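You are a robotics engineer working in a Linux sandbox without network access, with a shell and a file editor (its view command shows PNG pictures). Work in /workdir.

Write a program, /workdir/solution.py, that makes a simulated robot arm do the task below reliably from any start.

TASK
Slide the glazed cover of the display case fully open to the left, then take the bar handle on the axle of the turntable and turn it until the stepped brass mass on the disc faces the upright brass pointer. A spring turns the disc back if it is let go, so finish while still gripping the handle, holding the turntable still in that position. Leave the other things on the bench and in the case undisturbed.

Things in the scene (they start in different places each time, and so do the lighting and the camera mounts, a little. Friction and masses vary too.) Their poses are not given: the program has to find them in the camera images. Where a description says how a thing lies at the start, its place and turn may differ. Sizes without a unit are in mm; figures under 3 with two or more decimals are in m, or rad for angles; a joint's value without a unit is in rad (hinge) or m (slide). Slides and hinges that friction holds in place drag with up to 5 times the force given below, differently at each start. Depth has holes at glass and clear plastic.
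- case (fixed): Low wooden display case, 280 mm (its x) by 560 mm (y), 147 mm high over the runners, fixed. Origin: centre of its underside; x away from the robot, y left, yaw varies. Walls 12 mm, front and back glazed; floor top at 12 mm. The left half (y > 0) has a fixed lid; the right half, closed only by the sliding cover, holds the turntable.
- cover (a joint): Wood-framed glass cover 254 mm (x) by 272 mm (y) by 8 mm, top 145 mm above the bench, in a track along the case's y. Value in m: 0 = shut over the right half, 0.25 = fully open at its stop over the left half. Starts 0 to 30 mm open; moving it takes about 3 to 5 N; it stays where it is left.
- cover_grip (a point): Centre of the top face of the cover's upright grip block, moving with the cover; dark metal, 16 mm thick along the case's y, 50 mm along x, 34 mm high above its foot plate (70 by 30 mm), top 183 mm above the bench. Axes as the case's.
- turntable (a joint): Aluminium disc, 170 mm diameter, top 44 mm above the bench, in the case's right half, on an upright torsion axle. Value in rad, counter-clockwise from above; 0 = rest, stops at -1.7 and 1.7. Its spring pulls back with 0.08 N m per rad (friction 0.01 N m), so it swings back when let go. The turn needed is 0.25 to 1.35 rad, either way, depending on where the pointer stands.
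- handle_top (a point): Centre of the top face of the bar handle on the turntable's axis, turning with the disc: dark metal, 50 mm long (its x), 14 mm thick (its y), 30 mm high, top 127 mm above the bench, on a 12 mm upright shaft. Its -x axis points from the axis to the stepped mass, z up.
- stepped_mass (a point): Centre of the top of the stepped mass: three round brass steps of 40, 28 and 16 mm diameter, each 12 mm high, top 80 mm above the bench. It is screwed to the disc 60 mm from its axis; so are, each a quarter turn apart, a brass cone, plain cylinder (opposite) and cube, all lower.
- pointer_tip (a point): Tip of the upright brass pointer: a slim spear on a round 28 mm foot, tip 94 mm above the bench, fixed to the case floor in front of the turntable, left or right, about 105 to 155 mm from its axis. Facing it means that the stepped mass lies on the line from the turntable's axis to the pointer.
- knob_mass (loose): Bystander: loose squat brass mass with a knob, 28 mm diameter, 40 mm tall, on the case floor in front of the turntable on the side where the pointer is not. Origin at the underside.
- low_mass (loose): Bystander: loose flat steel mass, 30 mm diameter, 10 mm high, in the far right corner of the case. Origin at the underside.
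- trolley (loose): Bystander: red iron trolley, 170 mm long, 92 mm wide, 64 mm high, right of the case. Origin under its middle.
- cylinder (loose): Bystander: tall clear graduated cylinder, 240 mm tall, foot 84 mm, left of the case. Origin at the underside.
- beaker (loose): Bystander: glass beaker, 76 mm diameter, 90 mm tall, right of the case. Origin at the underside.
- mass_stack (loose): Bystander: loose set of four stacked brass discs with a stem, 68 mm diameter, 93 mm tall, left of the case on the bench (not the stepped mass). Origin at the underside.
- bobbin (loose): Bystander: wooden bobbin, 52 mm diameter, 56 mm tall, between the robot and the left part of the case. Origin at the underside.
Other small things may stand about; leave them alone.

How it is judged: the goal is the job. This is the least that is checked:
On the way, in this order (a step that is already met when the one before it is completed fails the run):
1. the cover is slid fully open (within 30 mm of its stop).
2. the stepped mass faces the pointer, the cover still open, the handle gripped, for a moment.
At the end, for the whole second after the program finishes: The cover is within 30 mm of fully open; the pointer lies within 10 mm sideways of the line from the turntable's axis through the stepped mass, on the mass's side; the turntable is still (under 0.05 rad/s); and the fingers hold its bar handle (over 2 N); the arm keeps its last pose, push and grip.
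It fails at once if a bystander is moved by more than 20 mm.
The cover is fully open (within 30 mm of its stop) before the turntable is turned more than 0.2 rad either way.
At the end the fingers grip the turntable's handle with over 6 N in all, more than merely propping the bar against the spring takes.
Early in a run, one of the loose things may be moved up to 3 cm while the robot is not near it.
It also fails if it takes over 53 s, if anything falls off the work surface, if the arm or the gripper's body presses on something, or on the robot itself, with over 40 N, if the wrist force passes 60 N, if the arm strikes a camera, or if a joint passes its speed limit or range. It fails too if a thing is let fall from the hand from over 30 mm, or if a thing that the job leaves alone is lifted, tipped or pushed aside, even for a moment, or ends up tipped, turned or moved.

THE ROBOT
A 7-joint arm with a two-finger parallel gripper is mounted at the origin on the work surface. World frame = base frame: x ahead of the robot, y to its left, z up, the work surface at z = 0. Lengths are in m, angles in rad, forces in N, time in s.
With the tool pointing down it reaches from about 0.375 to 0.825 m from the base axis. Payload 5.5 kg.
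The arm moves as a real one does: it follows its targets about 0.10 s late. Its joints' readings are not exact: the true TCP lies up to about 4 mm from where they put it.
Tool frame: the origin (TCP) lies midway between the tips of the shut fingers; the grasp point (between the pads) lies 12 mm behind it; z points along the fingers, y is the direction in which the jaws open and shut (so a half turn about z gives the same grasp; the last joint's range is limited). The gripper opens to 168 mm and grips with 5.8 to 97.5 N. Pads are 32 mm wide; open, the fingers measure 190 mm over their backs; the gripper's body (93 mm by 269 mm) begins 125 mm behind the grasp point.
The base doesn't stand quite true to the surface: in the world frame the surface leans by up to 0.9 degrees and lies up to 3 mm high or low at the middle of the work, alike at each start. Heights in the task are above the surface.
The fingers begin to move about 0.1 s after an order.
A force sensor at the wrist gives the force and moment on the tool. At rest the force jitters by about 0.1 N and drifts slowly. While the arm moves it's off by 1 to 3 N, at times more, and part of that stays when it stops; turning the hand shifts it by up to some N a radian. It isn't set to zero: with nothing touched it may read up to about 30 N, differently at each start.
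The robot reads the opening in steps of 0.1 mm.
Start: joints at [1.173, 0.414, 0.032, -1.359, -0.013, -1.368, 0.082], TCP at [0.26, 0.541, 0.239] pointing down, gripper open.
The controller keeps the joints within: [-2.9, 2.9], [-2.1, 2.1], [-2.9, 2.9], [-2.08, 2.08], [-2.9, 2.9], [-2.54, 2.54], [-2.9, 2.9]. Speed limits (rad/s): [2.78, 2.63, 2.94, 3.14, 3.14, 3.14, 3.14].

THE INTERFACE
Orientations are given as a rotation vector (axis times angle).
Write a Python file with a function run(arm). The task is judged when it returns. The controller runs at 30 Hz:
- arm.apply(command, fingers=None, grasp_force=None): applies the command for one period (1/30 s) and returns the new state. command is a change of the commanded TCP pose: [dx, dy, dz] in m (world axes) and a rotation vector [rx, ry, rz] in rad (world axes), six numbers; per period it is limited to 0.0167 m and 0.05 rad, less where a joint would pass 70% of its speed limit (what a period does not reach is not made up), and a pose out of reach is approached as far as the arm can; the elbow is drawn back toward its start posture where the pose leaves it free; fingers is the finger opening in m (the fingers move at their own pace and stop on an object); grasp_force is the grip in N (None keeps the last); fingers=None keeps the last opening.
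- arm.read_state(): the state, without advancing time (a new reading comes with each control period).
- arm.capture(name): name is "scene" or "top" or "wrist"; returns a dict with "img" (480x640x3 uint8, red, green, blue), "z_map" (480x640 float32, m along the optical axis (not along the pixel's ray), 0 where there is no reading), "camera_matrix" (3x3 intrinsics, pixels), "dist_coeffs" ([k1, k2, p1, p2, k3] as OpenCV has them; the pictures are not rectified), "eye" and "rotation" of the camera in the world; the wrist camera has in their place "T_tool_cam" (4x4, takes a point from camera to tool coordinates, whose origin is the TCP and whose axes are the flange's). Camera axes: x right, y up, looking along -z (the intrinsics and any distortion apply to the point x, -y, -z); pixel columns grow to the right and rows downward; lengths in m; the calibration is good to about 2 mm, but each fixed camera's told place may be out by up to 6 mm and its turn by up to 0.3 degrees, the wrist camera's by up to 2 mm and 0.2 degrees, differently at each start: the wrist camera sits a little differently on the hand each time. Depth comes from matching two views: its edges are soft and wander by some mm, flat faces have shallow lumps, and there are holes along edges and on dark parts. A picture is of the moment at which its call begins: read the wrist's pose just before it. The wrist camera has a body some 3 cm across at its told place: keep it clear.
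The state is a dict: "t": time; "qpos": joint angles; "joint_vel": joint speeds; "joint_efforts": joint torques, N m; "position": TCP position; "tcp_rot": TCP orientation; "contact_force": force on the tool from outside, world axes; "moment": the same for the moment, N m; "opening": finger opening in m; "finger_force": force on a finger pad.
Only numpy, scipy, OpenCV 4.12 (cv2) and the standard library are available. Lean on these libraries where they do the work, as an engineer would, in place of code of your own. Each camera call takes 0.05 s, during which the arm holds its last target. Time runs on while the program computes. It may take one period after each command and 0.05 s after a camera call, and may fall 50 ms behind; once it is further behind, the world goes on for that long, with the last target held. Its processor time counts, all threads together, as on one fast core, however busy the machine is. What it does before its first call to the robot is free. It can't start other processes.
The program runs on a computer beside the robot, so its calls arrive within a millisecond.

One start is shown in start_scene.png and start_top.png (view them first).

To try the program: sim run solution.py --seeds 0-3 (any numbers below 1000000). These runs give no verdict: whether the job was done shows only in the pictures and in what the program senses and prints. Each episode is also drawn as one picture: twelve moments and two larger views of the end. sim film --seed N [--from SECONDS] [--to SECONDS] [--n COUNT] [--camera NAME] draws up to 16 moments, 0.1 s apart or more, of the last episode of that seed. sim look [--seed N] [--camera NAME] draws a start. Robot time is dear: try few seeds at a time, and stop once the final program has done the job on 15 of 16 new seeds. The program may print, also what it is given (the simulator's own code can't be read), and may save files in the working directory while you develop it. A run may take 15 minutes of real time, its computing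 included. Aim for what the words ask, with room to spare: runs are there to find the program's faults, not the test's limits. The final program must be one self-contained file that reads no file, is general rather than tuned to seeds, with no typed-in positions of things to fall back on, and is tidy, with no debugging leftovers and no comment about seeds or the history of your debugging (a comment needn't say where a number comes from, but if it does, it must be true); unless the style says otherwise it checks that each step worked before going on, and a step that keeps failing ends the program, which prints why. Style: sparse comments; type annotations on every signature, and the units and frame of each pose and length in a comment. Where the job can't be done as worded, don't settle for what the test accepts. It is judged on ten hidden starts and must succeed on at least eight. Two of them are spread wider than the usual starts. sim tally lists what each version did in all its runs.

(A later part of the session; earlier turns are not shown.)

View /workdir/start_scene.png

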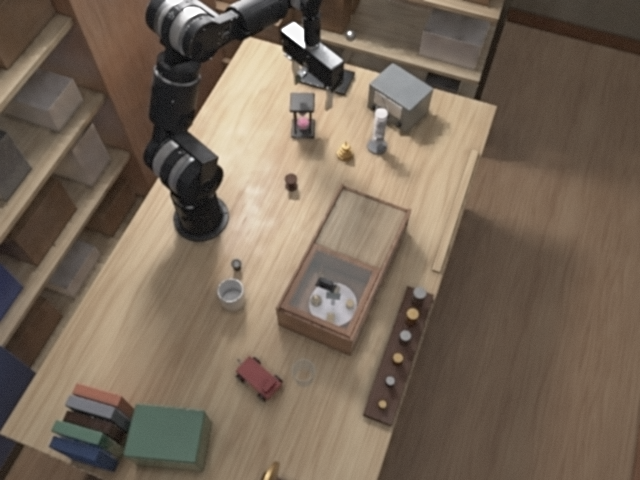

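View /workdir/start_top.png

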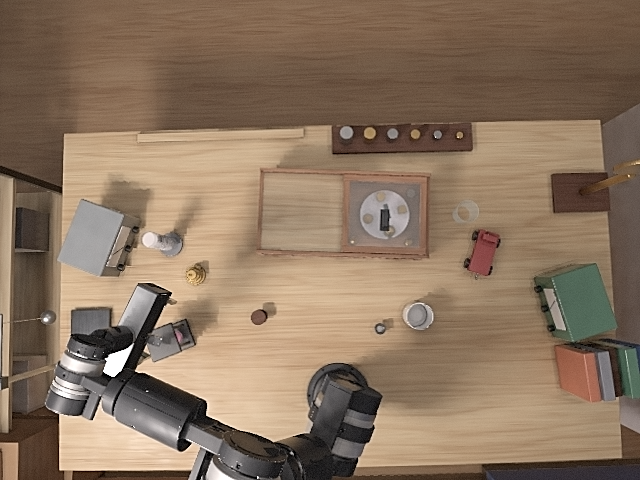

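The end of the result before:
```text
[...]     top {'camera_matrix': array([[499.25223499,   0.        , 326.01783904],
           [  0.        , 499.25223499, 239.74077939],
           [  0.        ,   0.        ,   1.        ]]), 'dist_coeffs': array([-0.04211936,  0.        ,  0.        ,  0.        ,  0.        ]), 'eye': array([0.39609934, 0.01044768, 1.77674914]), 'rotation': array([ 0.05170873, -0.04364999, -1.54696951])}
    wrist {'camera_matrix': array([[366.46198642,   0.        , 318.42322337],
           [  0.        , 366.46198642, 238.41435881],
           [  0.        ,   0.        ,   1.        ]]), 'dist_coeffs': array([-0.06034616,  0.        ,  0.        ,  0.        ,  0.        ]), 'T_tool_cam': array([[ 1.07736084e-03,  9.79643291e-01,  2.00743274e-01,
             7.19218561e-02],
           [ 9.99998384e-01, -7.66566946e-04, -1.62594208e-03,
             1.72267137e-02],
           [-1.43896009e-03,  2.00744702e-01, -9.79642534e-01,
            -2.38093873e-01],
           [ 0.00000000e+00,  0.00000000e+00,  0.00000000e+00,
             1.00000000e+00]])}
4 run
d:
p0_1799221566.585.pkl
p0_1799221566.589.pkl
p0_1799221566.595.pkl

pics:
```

```bash
cd /workdir; cat > lib.py <<'E'
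import numpy as np, cv2, pickle
from scipy.spatial.transform import Rotation as R
def campose(c,s=None):
    if 'eye' in c: return R.from_rotvec(c['rotation']).as_matrix(),np.array(c['eye'])
    Rt=R.from_rotvec(s['tcp_rot']).as_matrix();T=c['T_tool_cam']
    return Rt@T[:3,:3], s['position']+Rt@T[:3,3]
def cloud(c,s=None):
    Rm,e=campose(c,s)
    u,v=np.meshgrid(np.arange(640.),np.arange(480.))
    n=cv2.undistortPoints(np.stack([u,v],-1).reshape(-1,1,2),c['camera_matrix'],c['dist_coeffs']).reshape(480,640,2)
    z=c['z_map'].astype(float);z[z==0]=np.nan
    return np.stack([n[...,0]*z,-n[...,1]*z,-z],-1)@Rm.T+e
def hmap(P,lo=-.01,hi=.2):
    z=P[...,2]; im=cv2.applyColorMap(np.clip((np.nan_to_num(z)-lo)/(hi-lo)*255,0,255).astype(np.uint8),cv2.COLORMAP_TURBO); im[np.isnan(z)]=0; return im
E
cat > v0.py <<'E'
from lib import *
import glob
rows=[]
for f in sorted(glob.glob('d/p0*')):
    d=pickle.load(open(f,'rb'));c=d['top'];P=cloud(c)
    a=np.hstack([c['img'][130:300,220:480,::-1],hmap(P)[130:300,220:480]])
    rows.append(cv2.resize(a,None,fx=2.7,fy=2.7,interpolation=cv2.INTER_CUBIC))
cv2.imwrite('v.png',np.vstack(rows))
cv2.imwrite('v2.png',np.vstack([np.hstack([d[k]['img'][...,::-1],hmap(cloud(d[k],d['s']),hi=.4)]) for k in ('scene','top','wrist')]))
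E
python3 v0.py
```

View /workdir/v.png

View /workdir/v2.png

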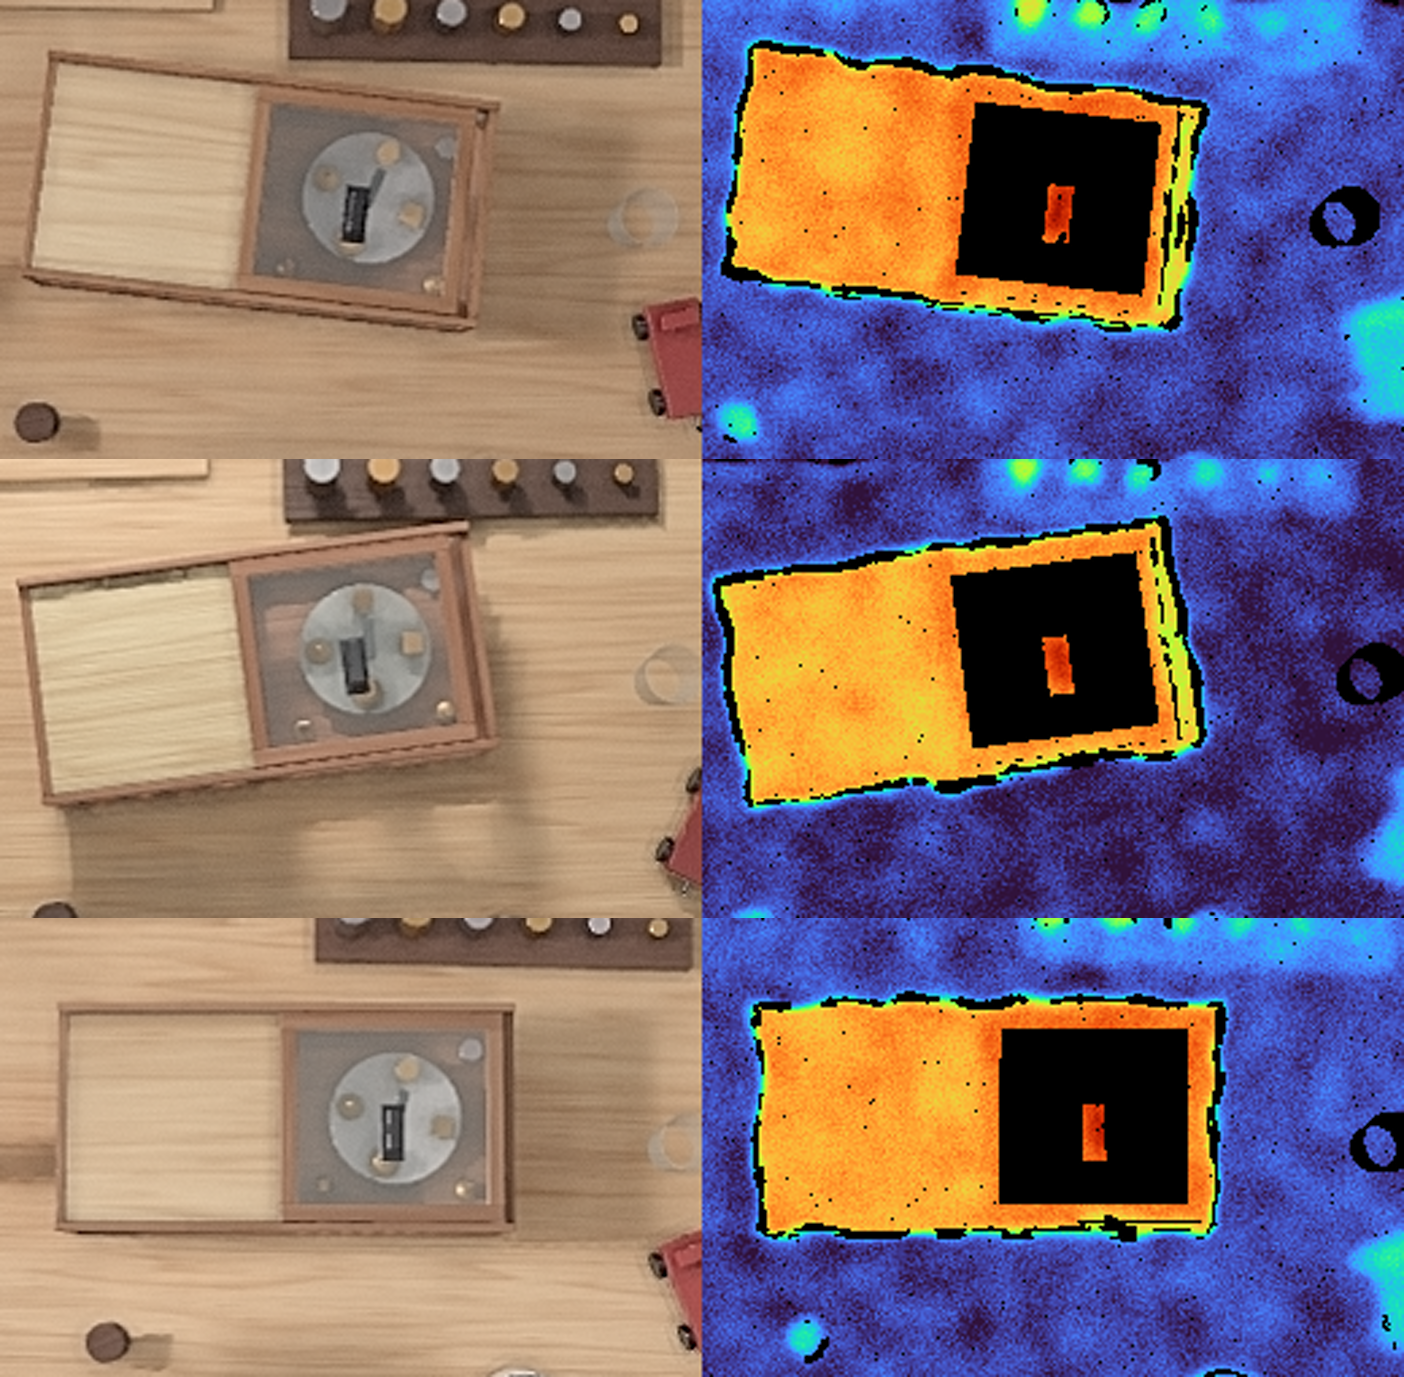

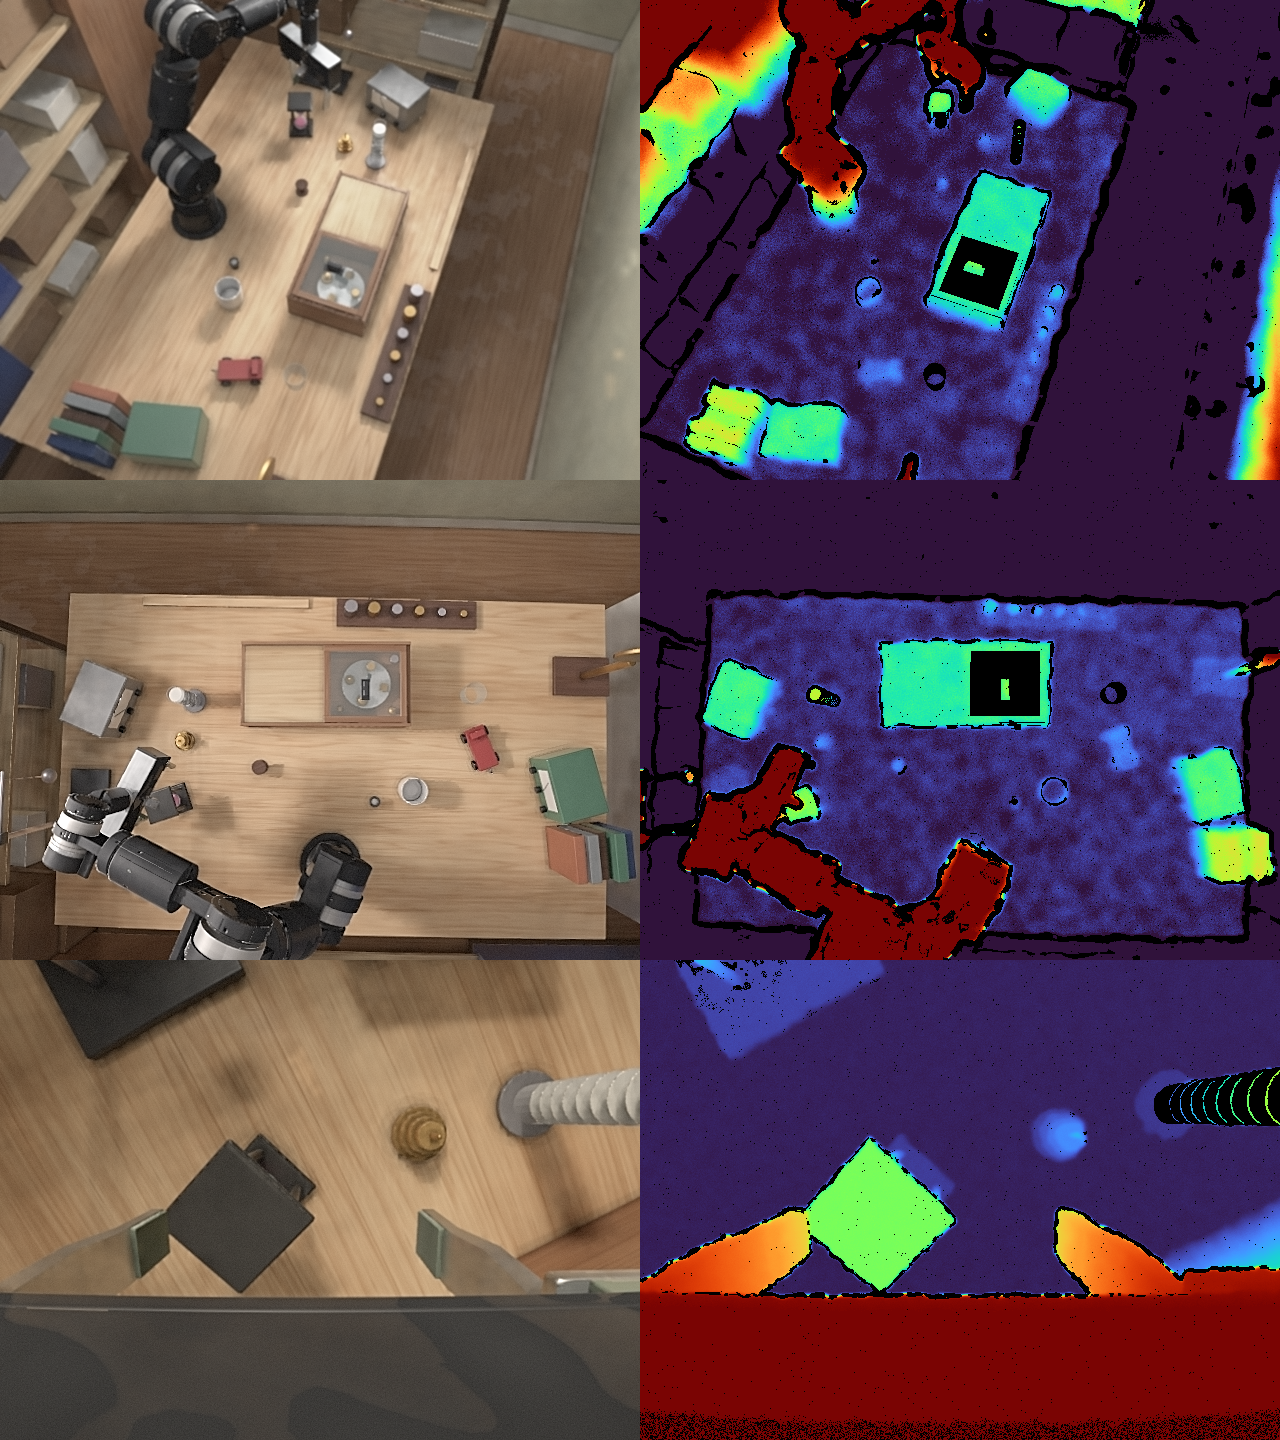

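```bash
cd /workdir; cat > probe1.py <<'E'
import numpy as np, pickle, cv2
from scipy.spatial.transform import Rotation as R
from scipy import ndimage as ndi
exec(open('/workdir/lib.py').read())
def down(yaw): return R.from_euler('z',yaw)*R.from_euler('x',np.pi)
def move(arm,p,yaw,v=.35):
    s=arm.read_state();d=np.array(p)-s['position'];r=(down(yaw)*R.from_rotvec(s['tcp_rot']).inv()).as_rotvec()
    n=int(max(np.linalg.norm(d)/v*1.6,np.linalg.norm(r)*1.6,.4)*30)
    w=np.diff(.5-.5*np.cos(np.linspace(0,np.pi,n+1)))
    for k in w: arm.apply(np.r_[d,r]*k)
    for i in range(12): s=arm.apply(np.zeros(6))
    print(round(s['t'],2),(s['position']-p).round(4),s['qpos'].round(2),s['contact_force'].round(1))
def run(arm):
    c=arm.capture('top');P=cloud(c);out={'top':c}
    m=(P[...,2]>.11)&(P[...,2]<.2)
    m=ndi.binary_fill_holes(ndi.binary_closing(m))
    l,n=ndi.label(m)
    best=None
    for i in range(1,n+1):
        q=P[(l==i)&(P[...,2]>.11)&(P[...,2]<.2)][:,:2]
        if len(q)<2000: continue
        (cx,cy),(a,b),t=cv2.minAreaRect(q.astype(np.float32))
        if a>b:a,b,t=b,a,t+90
        t=np.radians((t+90)%180-90);e=abs(a-.28)+abs(b-.56)
        if best is None or e<best[0]:best=e,np.array([cx,cy]),t,a,b
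    print(best);_,ctr,yaw,_,_=best
    ex=np.array([np.cos(yaw),np.sin(yaw)]);ey=np.array([-ex[1],ex[0]])
    p=arm.read_state()['position'];move(arm,[p[0],p[1],.34],1.12)
    for i,(x,y,z) in enumerate([(-.07,-.1,.34),(-.07,-.13,.24)]):
        move(arm,np.r_[ctr+x*ex+y*ey,z],yaw)
        s=arm.read_state();out[i]=(arm.capture('wrist'),s)
    out['case']=best
    pickle.dump(out,open(f'/workdir/d/p1_{c["eye"][0]:.4f}.pkl','wb'))
E
sim run probe1.py --seeds 0-2; cat > v1.py <<'E'
from lib import *
import glob
rows=[]
fs=sorted(glob.glob('d/p1*'))
for f,k in [(fs[0],0),(fs[0],1),(fs[1],1),(fs[2],1)]:
    d=pickle.load(open(f,'rb'));c,s=d[k];P=cloud(c,s)
    rows.append(np.hstack([c['img'][...,::-1],hmap(P)])[:345])
cv2.imwrite('v.png',np.vstack(rows))
E
python3 v1.py
```

View /workdir/v.png

```text
seed 0: ran (6.92 s, 0.07 s of it while the program computed)
  peaks (forces smoothed over 0.04 s; joint_speed as a share of its limit): {'wrist_N': 4.65, 'joint_speed': 0.25}
  printed:
    (0.01176500678062431, array([ 0.60577637, -0.04424369]), np.float64(-0.11929576839788146), 0.2857929766178131, 0.5659720301628113)
    0.96 [0.     0.0006 0.0017] [ 1.15  0.38  0.07 -1.15 -0.03 -1.6   0.09] [  8.4  16.6 -27.5]
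    4.66 [ 0.0013  0.0002 -0.0012] [ 0.02  0.35 -0.28 -1.24  0.1  -1.57 -0.13] [ 10.1  14.4 -27.8]
    5.58 [0.0003 0.0004 0.0001] [-0.06  0.37 -0.23 -1.45  0.09 -1.33 -0.18] [ 10.4  14.5 -27.6]
seed 1: ran (6.68 s, 0.07 s of it while the program computed)
  peaks (forces smoothed over 0.04 s; joint_speed as a share of its limit): {'wrist_N': 4.64, 'joint_speed': 0.25}
  printed:
    (0.01389903187751762, array([0.63034785, 0.04947257]), np.float64(0.10209298779035215), 0.28682711720466614, 0.5670719146728516)
    0.95 [0.     0.0006 0.0017] [ 1.15  0.38  0.07 -1.15 -0.03 -1.6   0.09] [  2.3 -15.1  -7.2]
    4.42 [ 0.0013  0.0004 -0.0013] [ 0.11  0.4  -0.2  -1.16  0.08 -1.59 -0.18] [  0.9 -15.6  -7.2]
    5.33 [0.0001 0.0005 0.    ] [ 0.04  0.42 -0.17 -1.36  0.07 -1.36 -0.23] [  1.2 -15.3  -6.8]
seed 2: ran (6.71 s, 0.06 s of it while the program computed)
  peaks (forces smoothed over 0.04 s; joint_speed as a share of its limit): {'wrist_N': 4.65, 'joint_speed': 0.25}
  printed:
    (0.0273866391181945, array([0.65737778, 0.0331533 ]), np.float64(-0.09163564468410047), 0.2934272885322571, 0.5739593505859375)
    0.94 [0.     0.0006 0.0017] [ 1.15  0.38  0.07 -1.15 -0.03 -1.6   0.09] [ -0.8  -6.1 -23.7]
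    4.44 [ 0.0012  0.0004 -0.0013] [ 0.1   0.42 -0.21 -1.14  0.08 -1.6   0.  ] [ -0.7  -6.2 -23.3]
    5.36 [ 0.0003  0.0005 -0.0003] [ 0.03  0.43 -0.17 -1.36  0.07 -1.36 -0.05] [ -1.2  -6.3 -23.4]
seed 0 drawn, picture: /workdir/pics/film_7_0.png
seed 1 drawn, picture: /workdir/pics/film_7_1.png
seed 2 drawn, picture: /workdir/pics/film_7_2.png
3 run
```

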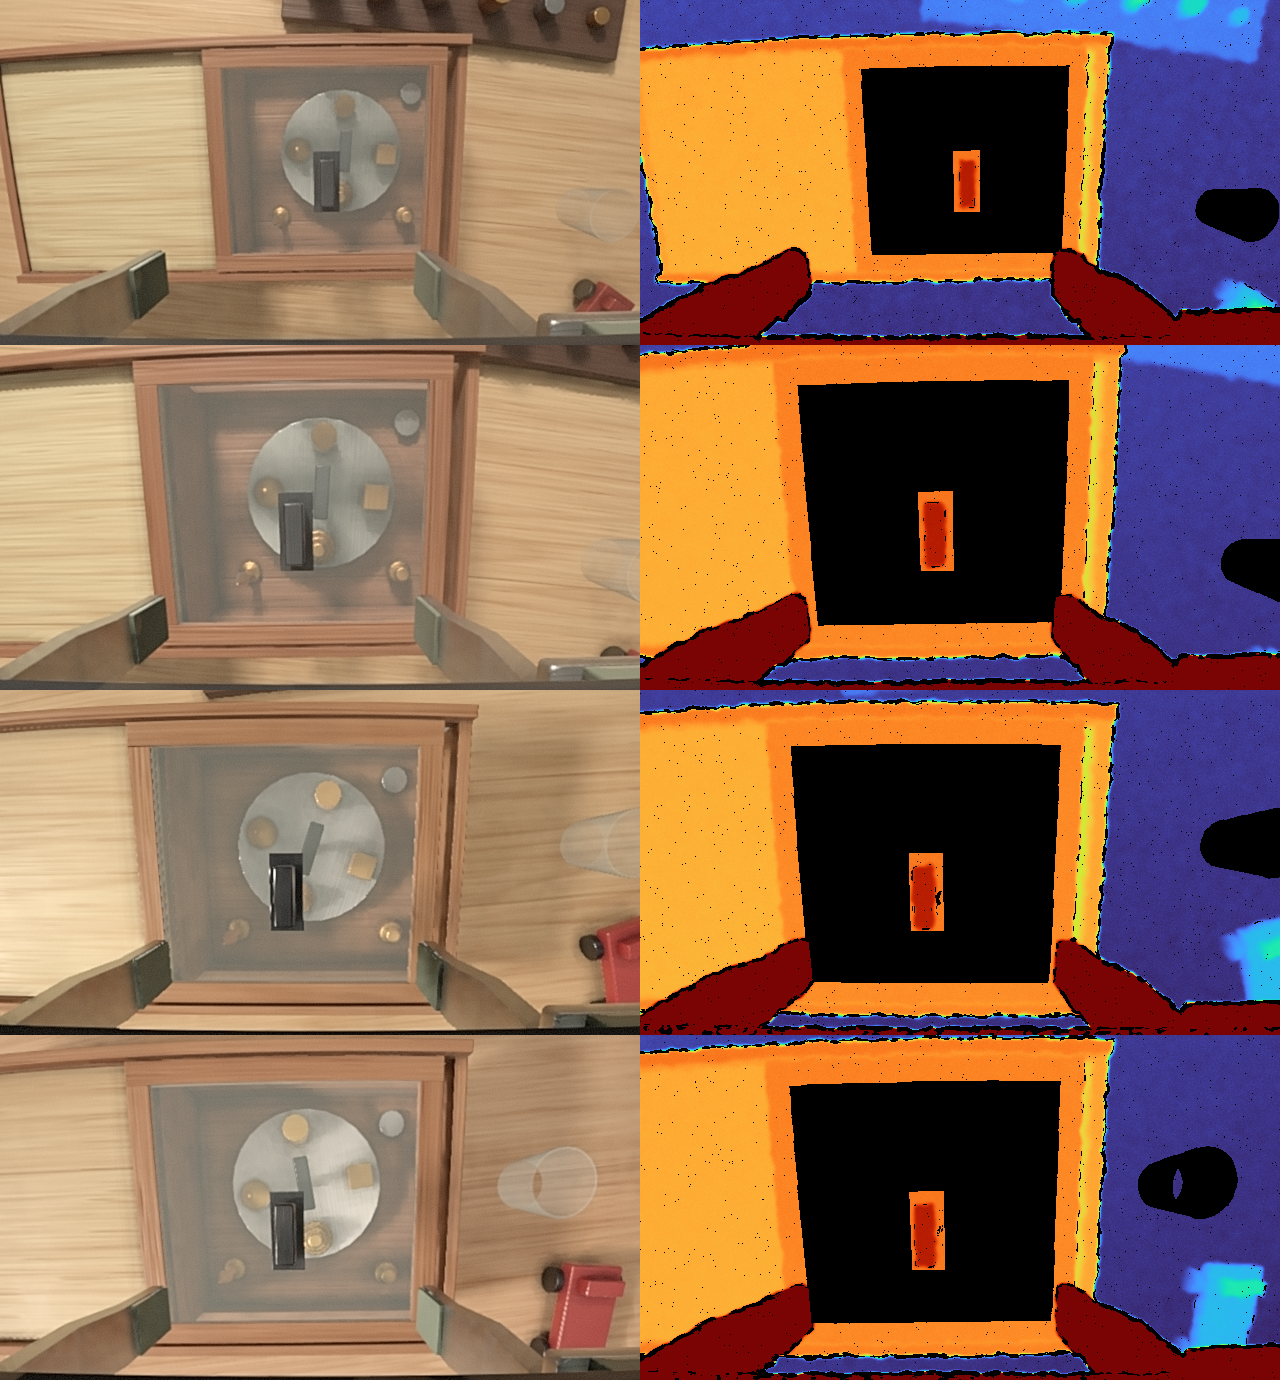

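```bash
cd /workdir; cat > v1.py <<'E'
from lib import *
import glob
from scipy import ndimage as ndi
for f in sorted(glob.glob('d/p1*')):
    d=pickle.load(open(f,'rb'));_,ctr,yaw,_,_=d['case'];Rc=R.from_euler('z',yaw).as_matrix();print(f,np.degrees(yaw))
    for k in 'top',0,1:
        c,s=d[k] if k!='top' else (d[k],None);P=cloud(c,s);L=(P-np.r_[ctr,0])@Rc
        Rm,e=campose(c,s)
        hole=ndi.binary_opening(c['z_map']==0,iterations=3);l,n=ndi.label(hole)
        c2=dict(c);c2['z_map']=np.ones((480,640));ray=cloud(c2,s)-e
        Q=((e+ray*((.145-e[2])/ray[...,2:]))-np.r_[ctr,0])@Rc
        ins=(abs(Q[...,0])<.08)&(abs(Q[...,1]+.12)<.08)
        i=np.bincount(l[ins&hole]).argmax();m=ndi.binary_fill_holes(l==i)
        r=cv2.minAreaRect(Q[m][:,:2].astype(np.float32)*1000)
        ring=ndi.binary_dilation(m,iterations=10 if k!='top' else 5)&~ndi.binary_dilation(m,iterations=2)&(abs(L[...,2]-.145)<.012)
        A=np.c_[L[ring][:,:2]-[0,-.12],np.ones(ring.sum())];pl=np.linalg.lstsq(A,L[ring][:,2],rcond=None)[0]
        g=m&(L[...,2]>pl[2]+.028)&(L[...,2]<.2)
        print(k,np.round(np.r_[r[0],r[1],r[2]],1),pl.round(4),g.sum(),L[g].mean(0).round(4),np.percentile(L[g],[2,50,98],axis=0).round(4).T.tolist())
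E
python3 v1.py
```

```text
d/p1_0.3717.pkl 5.849497318267823
top [  -2.9 -118.4  214.4  233.7    0.5] [0.0097 0.0061 0.1413] 72 [-0.0204 -0.1161  0.1748] [[-0.0415, -0.0207, 0.0026], [-0.1247, -0.1159, -0.1066], [0.1695, 0.1748, 0.1833]]
0 [   2.8 -125.7  215.6  233.3    0.7] [0.007  0.0011 0.1468] 584 [-0.0172 -0.1266  0.1828] [[-0.0414, -0.0165, 0.0045], [-0.1333, -0.1266, -0.1199], [0.1756, 0.1836, 0.1857]]
1 [   2.2 -126.7  215.1  233.9    1. ] [0.0074 0.0015 0.1469] 1187 [-0.0179 -0.1279  0.1833] [[-0.0424, -0.0179, 0.0056], [-0.1353, -0.1278, -0.1201], [0.1759, 0.1841, 0.1859]]
d/p1_0.3831.pkl -5.250335693359375
top [  -4.  -118.1  229.7  214.9   89.5] [0.008  0.006  0.1484] 39 [-0.0304 -0.1176  0.1804] [[-0.0459, -0.0327, -0.0095], [-0.1241, -0.1178, -0.1109], [0.1767, 0.1798, 0.1898]]
0 [-1.260e+01 -1.196e+02  2.160e+02  2.373e+02  1.000e-01] [0.0078 0.     0.1453] 637 [-0.0315 -0.1179  0.1815] [[-0.0561, -0.0308, -0.0091], [-0.1256, -0.118, -0.1104], [0.1744, 0.1823, 0.1845]]
1 [-1.240e+01 -1.177e+02  2.144e+02  2.333e+02  1.000e-01] [ 6.900e-03 -1.000e-04  1.456e-01] 1183 [-0.0318 -0.1187  0.182 ] [[-0.0568, -0.031, -0.0093], [-0.1263, -0.1187, -0.1099], [0.1745, 0.1828, 0.1846]]
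d/p1_0.3893.pkl -6.83514404296875
top [  -3.3 -119.2  229.3  214.5   90. ] [0.0131 0.019  0.1412] 36 [-0.0245 -0.1211  0.1725] [[-0.0398, -0.0258, -0.0088], [-0.1289, -0.1208, -0.1129], [0.17, 0.1722, 0.178]]
0 [  -5.8 -119.   215.5  235.3    0.8] [0.008  0.0054 0.146 ] 567 [-0.0262 -0.1186  0.182 ] [[-0.049, -0.0264, -0.0032], [-0.1258, -0.1181, -0.1116], [0.1749, 0.1829, 0.1852]]
1 [  -6.3 -118.4  215.3  233.6    0.8] [0.0075 0.0046 0.1464] 1106 [-0.027  -0.1198  0.1826] [[-0.0508, -0.0268, -0.0045], [-0.1267, -0.1199, -0.1116], [0.1754, 0.1835, 0.1853]]
```

```bash
cd /workdir; cat > solution.py <<'E'
"""Open the display case, then turn its turntable until the stepped mass faces the pointer.

Lengths are in m, angles in rad, forces in N. Poses are in the world frame unless a comment says otherwise.
"""
from __future__ import annotations

from dataclasses import dataclass
from typing import Any, Callable, TypeVar

import cv2
import numpy as np
from scipy import ndimage, optimize
from scipy.spatial.transform import Rotation

T = TypeVar("T")

DT = 1 / 30  # s
UP = np.array([0.0, 0.0, 1.0])  # world

# Sizes, m
CASE_SIZE = np.array([0.280, 0.560])  # case x, y
PANE_SIZE = np.array([0.214, 0.232])  # case x, y: the glass inside the cover's frame
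GRIP_THICKNESS = 0.016
HANDLE_THICKNESS = 0.014
PANE_OPEN_Y = 0.112  # case y of the pane's centre with the cover at its stop

# Heights above the bench, m
COVER_TOP = 0.145
GRIP_TOP = 0.183
HANDLE_TOP = 0.127
DISC_TOP = 0.044
FLOOR_TOP = 0.012

# TCP heights, m, world z
TRAVEL_Z = 0.33
LOOK_Z = 0.24

JAWS_READY = 0.050  # m, opening for the approach to either bar


class StepFailed(RuntimeError):
    pass


def heading(yaw: float) -> np.ndarray:
    """Level unit vector, world frame, for a yaw in rad."""
    return np.array([np.cos(yaw), np.sin(yaw), 0.0])


def wrap(angle: float, period: float = 2 * np.pi) -> float:
    return (angle + period / 2) % period - period / 2


@dataclass
class Pose:
    pos: np.ndarray  # m, world
    yaw: float  # rad, about world z

    def at(self, x: float, y: float, z: float = 0.0) -> np.ndarray:
        """World point for an offset in this frame, m."""
        return self.pos + x * heading(self.yaw) + y * heading(self.yaw + np.pi / 2) + z * UP

    def local(self, points: np.ndarray) -> np.ndarray:
        """World points in this frame, m."""
        return (points - self.pos) @ Rotation.from_euler("z", self.yaw).as_matrix()


class View:
    """One depth picture as world points."""

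    def __init__(self, arm: Any, name: str) -> None:
        state = arm.read_state()
        shot = arm.capture(name)
        if name == "wrist":
            tool = Rotation.from_rotvec(state["tcp_rot"]).as_matrix()
            mount = np.asarray(shot["T_tool_cam"])  # camera to tool, m
            rot, eye = tool @ mount[:3, :3], state["position"] + tool @ mount[:3, 3]
        else:
            rot, eye = Rotation.from_rotvec(shot["rotation"]).as_matrix(), np.asarray(shot["eye"])
        depth = shot["z_map"]  # m, along the optical axis
        pixels = np.indices(depth.shape, np.float32)[::-1].reshape(2, -1).T.copy()
        xy = cv2.undistortPoints(pixels[:, None], shot["camera_matrix"], shot["dist_coeffs"])[:, 0]
        self.eye = eye  # m, world
        self.rays = (np.c_[xy[:, 0], -xy[:, 1], -np.ones(len(xy))] @ rot.T).reshape(*depth.shape, 3)
        self.holes = depth == 0
        self.points = eye + self.rays * np.where(self.holes, np.nan, depth)[..., None]  # m, world
        self.z = self.points[..., 2]

    def on_level(self, mask: np.ndarray, z: float) -> np.ndarray:
        """World points, m, where the masked pixels' rays meet the level at world height z."""
        rays = self.rays[mask]
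        return self.eye + rays * (z - self.eye[2]) / rays[:, 2:]


def blobs(mask: np.ndarray, min_pixels: int) -> list[np.ndarray]:
    labels, _ = ndimage.label(mask)
    return [labels == i for i in np.flatnonzero(np.bincount(labels.ravel()) >= min_pixels) if i]


def fit_rectangle(points: np.ndarray, near_yaw: float) -> tuple[Pose, np.ndarray]:
    """Smallest level rectangle round world points: its pose, x nearest to near_yaw, and its x, y size in m."""
    centre, _, degrees = cv2.minAreaRect(points[:, :2].astype(np.float32) * 1000)
    yaw = near_yaw + wrap(np.radians(degrees) - near_yaw, np.pi / 2)
    pose = Pose(np.r_[np.array(centre) / 1000, np.median(points[:, 2])], yaw)
    return pose, np.ptp(pose.local(points)[:, :2], axis=0)


def find_case(view: View) -> Pose:
    """The case's origin, from the outline of its top."""
    level = np.abs(view.z - COVER_TOP) < 0.035
    found = []
    for blob in blobs(ndimage.binary_opening(ndimage.binary_fill_holes(level), iterations=2), 2000):
        pose, size = fit_rectangle(view.points[blob & level], 0.0)
        found.append((np.abs(size - CASE_SIZE).max(), pose))
    error, pose = min(found, key=lambda item: item[0], default=(np.inf, None))
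    if error > 0.05:
        raise StepFailed("no outline of the case's size in view")
    return Pose(pose.pos * [1, 1, 0], pose.yaw)


def find_pane(view: View, case: Pose) -> tuple[Pose, np.ndarray]:
    """The centre of the cover's glass, which is a hole in the depth, and its pixels."""
    for blob in blobs(ndimage.binary_opening(view.holes, iterations=3), 1500):
        blob = ndimage.binary_fill_holes(blob)
        frame = ndimage.binary_dilation(blob, iterations=5) & ~blob & (np.abs(view.z - COVER_TOP) < 0.02)
        if frame.sum() < 100:
            continue
        pose, size = fit_rectangle(view.on_level(blob, np.median(view.z[frame])), case.yaw)
        if np.abs(size - PANE_SIZE).max() < 0.02 and abs(case.local(pose.pos)[0]) < 0.04:
            return pose, blob
    raise StepFailed("the cover's glass is not in view")


def find_grip(view: View, case: Pose) -> Pose:
    """The centre of the top of the cover's grip block, with the yaw of the cover's track."""
    pane, pixels = find_pane(view, case)
    top = pixels & (np.abs(view.z - pane.pos[2] - (GRIP_TOP - COVER_TOP)) < 0.010)
    if top.sum() < 150:
        raise StepFailed("the cover's grip is not in view")
    low, middle, high = np.percentile(pane.local(view.points[top]), [2, 50, 98], axis=0)
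    return Pose(pane.at(*(low + high)[:2] / 2, middle[2]), pane.yaw)


class Hand:
    """Moves the tool, always pointing down, and keeps track of the commanded pose."""

    def __init__(self, arm: Any) -> None:
        self.arm = arm
        self.state = arm.read_state()
        self.target = self.pose()
        self.zero = np.array(self.state["contact_force"])  # N, world
        self.tilt_fixed = False

    def pose(self) -> Pose:
        x_axis = Rotation.from_rotvec(self.state["tcp_rot"]).as_matrix()[:, 0]
        return Pose(np.array(self.state["position"]), np.arctan2(x_axis[1], x_axis[0]))

    def force(self) -> np.ndarray:
        """Force on the tool since the last tare, N, world."""
        return self.state["contact_force"] - self.zero

    def step(self, shift: np.ndarray, turn: float = 0.0) -> None:
        """One period: shift in m, world; turn in rad about world z."""
        self.state = self.arm.apply(np.r_[shift, 0.0, 0.0, turn])
        self.target = Pose(self.target.pos + shift, self.target.yaw + turn)
        LOG.append(np.r_[self.state['t'],self.state['position'],self.pose().yaw,self.force(),self.state['moment'],self.state['opening'],self.state['finger_force'],self.target.pos])#DBG

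    def wait(self, seconds: float) -> None:
        for _ in range(round(seconds / DT)):
            self.step(np.zeros(3))

    def tare(self) -> None:
        readings = []
        for _ in range(5):
            self.wait(DT)
            readings.append(self.state["contact_force"])
        self.zero = np.mean(readings, axis=0)

    def jaws(self, opening: float, force: float | None = None) -> None:
        """Order a finger opening in m and a grip in N."""
        self.state = self.arm.apply(np.zeros(6), fingers=opening, grasp_force=force)

    def move(self, goal: Pose, speed: float = 0.25, force_limit: float = np.inf) -> None:
        """Go straight to the goal at a mean speed in m/s; stop short if the force passes the limit."""
        for _ in range(3):
            shift, turn = goal.pos - self.pose().pos, wrap(goal.yaw - self.pose().yaw)
            seconds = max(np.linalg.norm(shift) / speed, abs(turn) / 0.7, 0.3)
            for share in eased(seconds):
                self.step(shift * share, turn * share)
                if np.linalg.norm(self.force()) > force_limit:
                    raise StepFailed("the hand met something on its way")
            self.wait(0.3)
            self.target = self.pose()
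            if np.linalg.norm(goal.pos - self.target.pos) < 0.003 and abs(wrap(goal.yaw - self.target.yaw)) < 0.01:
                return
        raise StepFailed(f"the arm does not reach {goal.pos.round(3)}")

    def rise(self, z: float) -> None:
        """Go straight up to a world height in m."""
        self.move(Pose(np.r_[self.target.pos[:2], z], self.target.yaw), speed=0.15)


def eased(seconds: float) -> np.ndarray:
    """Each period's share of a move that starts and ends at rest."""
    return np.diff(0.5 - 0.5 * np.cos(np.linspace(0, np.pi, int(seconds / DT) + 2)))


def give_way(force: np.ndarray, dead_band: float = 2.0) -> np.ndarray:
    """Shift for one period, m, that yields to a force in N beyond the dead band."""
    size = np.linalg.norm(force)
    return force / max(size, 1e-6) * min(max(size - dead_band, 0.0), 20.0) * 0.0003 * DT


def take_bar(hand: Hand, top: Pose, thickness: float, grip: float) -> None:
    """Grip a bar from above: top is the centre of its top face, thickness in m, grip in N."""
    hand.jaws(JAWS_READY)
    hand.move(Pose(top.at(0, 0, 0.015), top.yaw), speed=0.15)
    hand.tare()
    hand.move(Pose(top.at(0, 0, -0.025), top.yaw), speed=0.05, force_limit=10.0)
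    hand.tare()
    hand.jaws(0.0, 8.0)
    for _ in range(30):
        hand.step(give_way(hand.force(), 1.0))
    hand.jaws(0.0, grip)
    for _ in range(12):
        hand.step(give_way(hand.force(), 1.0))
    print('grip',hand.state['t'],hand.state['opening'],hand.state['finger_force'],hand.force())#DBG
    if abs(hand.state["opening"] - thickness) > 0.004 or hand.state["finger_force"] < 0.3 * grip:
        raise StepFailed(f"the fingers shut to {hand.state['opening'] * 1000:.1f} mm, not on the bar")


def slide_to_stop(hand: Hand, track_yaw: float, distance: float) -> None:
    """Slide the gripped cover left until it meets its stop, which is expected after distance, m."""
    left = heading(track_yaw + np.pi / 2)
    start = hand.pose().pos
    drags = []

    def advance(length: float) -> float:
        force = hand.force()
        push = -force @ left
        hand.step(left * length + give_way(force + push * left))
        if np.linalg.norm(hand.force()) > 45.0:
            hand.step(-left * 0.003)
            raise StepFailed("the cover jams")
        return -hand.force() @ left

    fast = max(distance - 0.015, 0.0)
    for share in eased(max(fast / 0.07, 0.5)):
        advance(fast * share)
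    for i in range(round(0.035 / 0.010 / DT)):
        drags.append(advance(0.010 * DT))
        if i > 10 and drags[-1] > np.median(drags) + 6.0:
            break
    print('slid',(hand.pose().pos-start)@left,distance,np.median(drags),drags[-1])#DBG
    hand.step(-left * 0.002)
    hand.wait(0.2)


LOG=[]#DBG
def run(arm: Any) -> None:
    import pickle
    hand = Hand(arm)
    v=View(arm,'top');case=find_case(v);pane,_=find_pane(v,case);out={'case':(case.pos,case.yaw)}
    try:
        hand.rise(TRAVEL_Z)
        hand.move(Pose(np.r_[pane.at(-.07,0)[:2],TRAVEL_Z],case.yaw))
        hand.move(Pose(np.r_[pane.at(-.07,0)[:2],LOOK_Z],case.yaw))
        grip=find_grip(View(arm,'wrist'),case)
        take_bar(hand,grip,GRIP_THICKNESS,30.)
        slide_to_stop(hand,grip.yaw,PANE_OPEN_Y-case.local(pane.pos)[1])
        hand.jaws(JAWS_READY);hand.wait(.6);hand.rise(LOOK_Z)
        hand.jaws(.168)
        for i,(x,y,z) in enumerate([(-.09,-.13,.24),(-.11,-.14,.21)]):
            hand.move(Pose(case.at(x,y,z),grip.yaw));out[i]=(arm.capture('wrist'),hand.state)
        out['top']=arm.capture('top');out['scene']=arm.capture('scene')
    finally:
        out['log']=np.array(LOG)
        pickle.dump(out,open(f'/workdir/d/p2_{v.eye[0]:.4f}.pkl','wb'))
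E
cp solution.py probe2.py; sim run probe2.py --seeds 0-3; cat > v1.py <<'E'
from lib import *
import glob
rows=[]
for f in sorted(glob.glob('d/p2*')):
    d=pickle.load(open(f,'rb'));c,s=d[1];P=cloud(c,s)
    rows.append(np.hstack([c['img'][...,::-1],hmap(P,0,.15)])[:345])
cv2.imwrite('v.png',np.vstack(rows))
E
python3 v1.py
```

View /workdir/v.png

```text
seed 0: ran (20.13 s)
  peaks (forces smoothed over 0.04 s; joint_speed as a share of its limit): {'wrist_N': 37.55, 'joint_speed': 0.26}
  printed:
    grip 9.3333 0.015933000000000003 29.98416781425476 [ 4.61607704 -1.01455635  1.26426542]
    slid 0.23467415839688907 0.23156783594106206 10.769964247593165 18.152177555362623
seed 1: ran (20.63 s)
  peaks (forces smoothed over 0.04 s; joint_speed as a share of its limit): {'wrist_N': 31.78, 'joint_speed': 0.25}
  printed:
    grip 9.2 0.015933000000000003 29.97090071439743 [ 4.16357874 -2.62388503  2.23378653]
    slid 0.23069179500588202 0.23178341566761704 9.821787694577838 20.42212582355955
seed 2: ran (20.85 s, 0.05 s of it while the program computed)
  peaks (forces smoothed over 0.04 s; joint_speed as a share of its limit): {'wrist_N': 32.91, 'joint_speed': 0.25}
  printed:
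    grip 9.2167 0.015933000000000003 30.00447303056717 [ 5.19093965 -0.6838238   1.73230812]
    slid 0.23128942766089333 0.23023423895790118 12.018645669546022 18.131056546233484
seed 3: ran (20.15 s, 0.05 s of it while the program computed)
  peaks (forces smoothed over 0.04 s; joint_speed as a share of its limit): {'wrist_N': 36.19, 'joint_speed': 0.25}
  printed:
    grip 9.25 0.015933000000000003 29.968687891960144 [ 4.69953856 -0.91684318  2.12621387]
    slid 0.24382548131466975 0.23966724148517515 7.409112346794813 16.605939105278306
seed 0 drawn, picture: /workdir/pics/film_11_0.png
seed 1 drawn, picture: /workdir/pics/film_11_1.png
seed 2 drawn, picture: /workdir/pics/film_11_2.png
seed 3 drawn, picture: /workdir/pics/film_11_3.png
4 run
```

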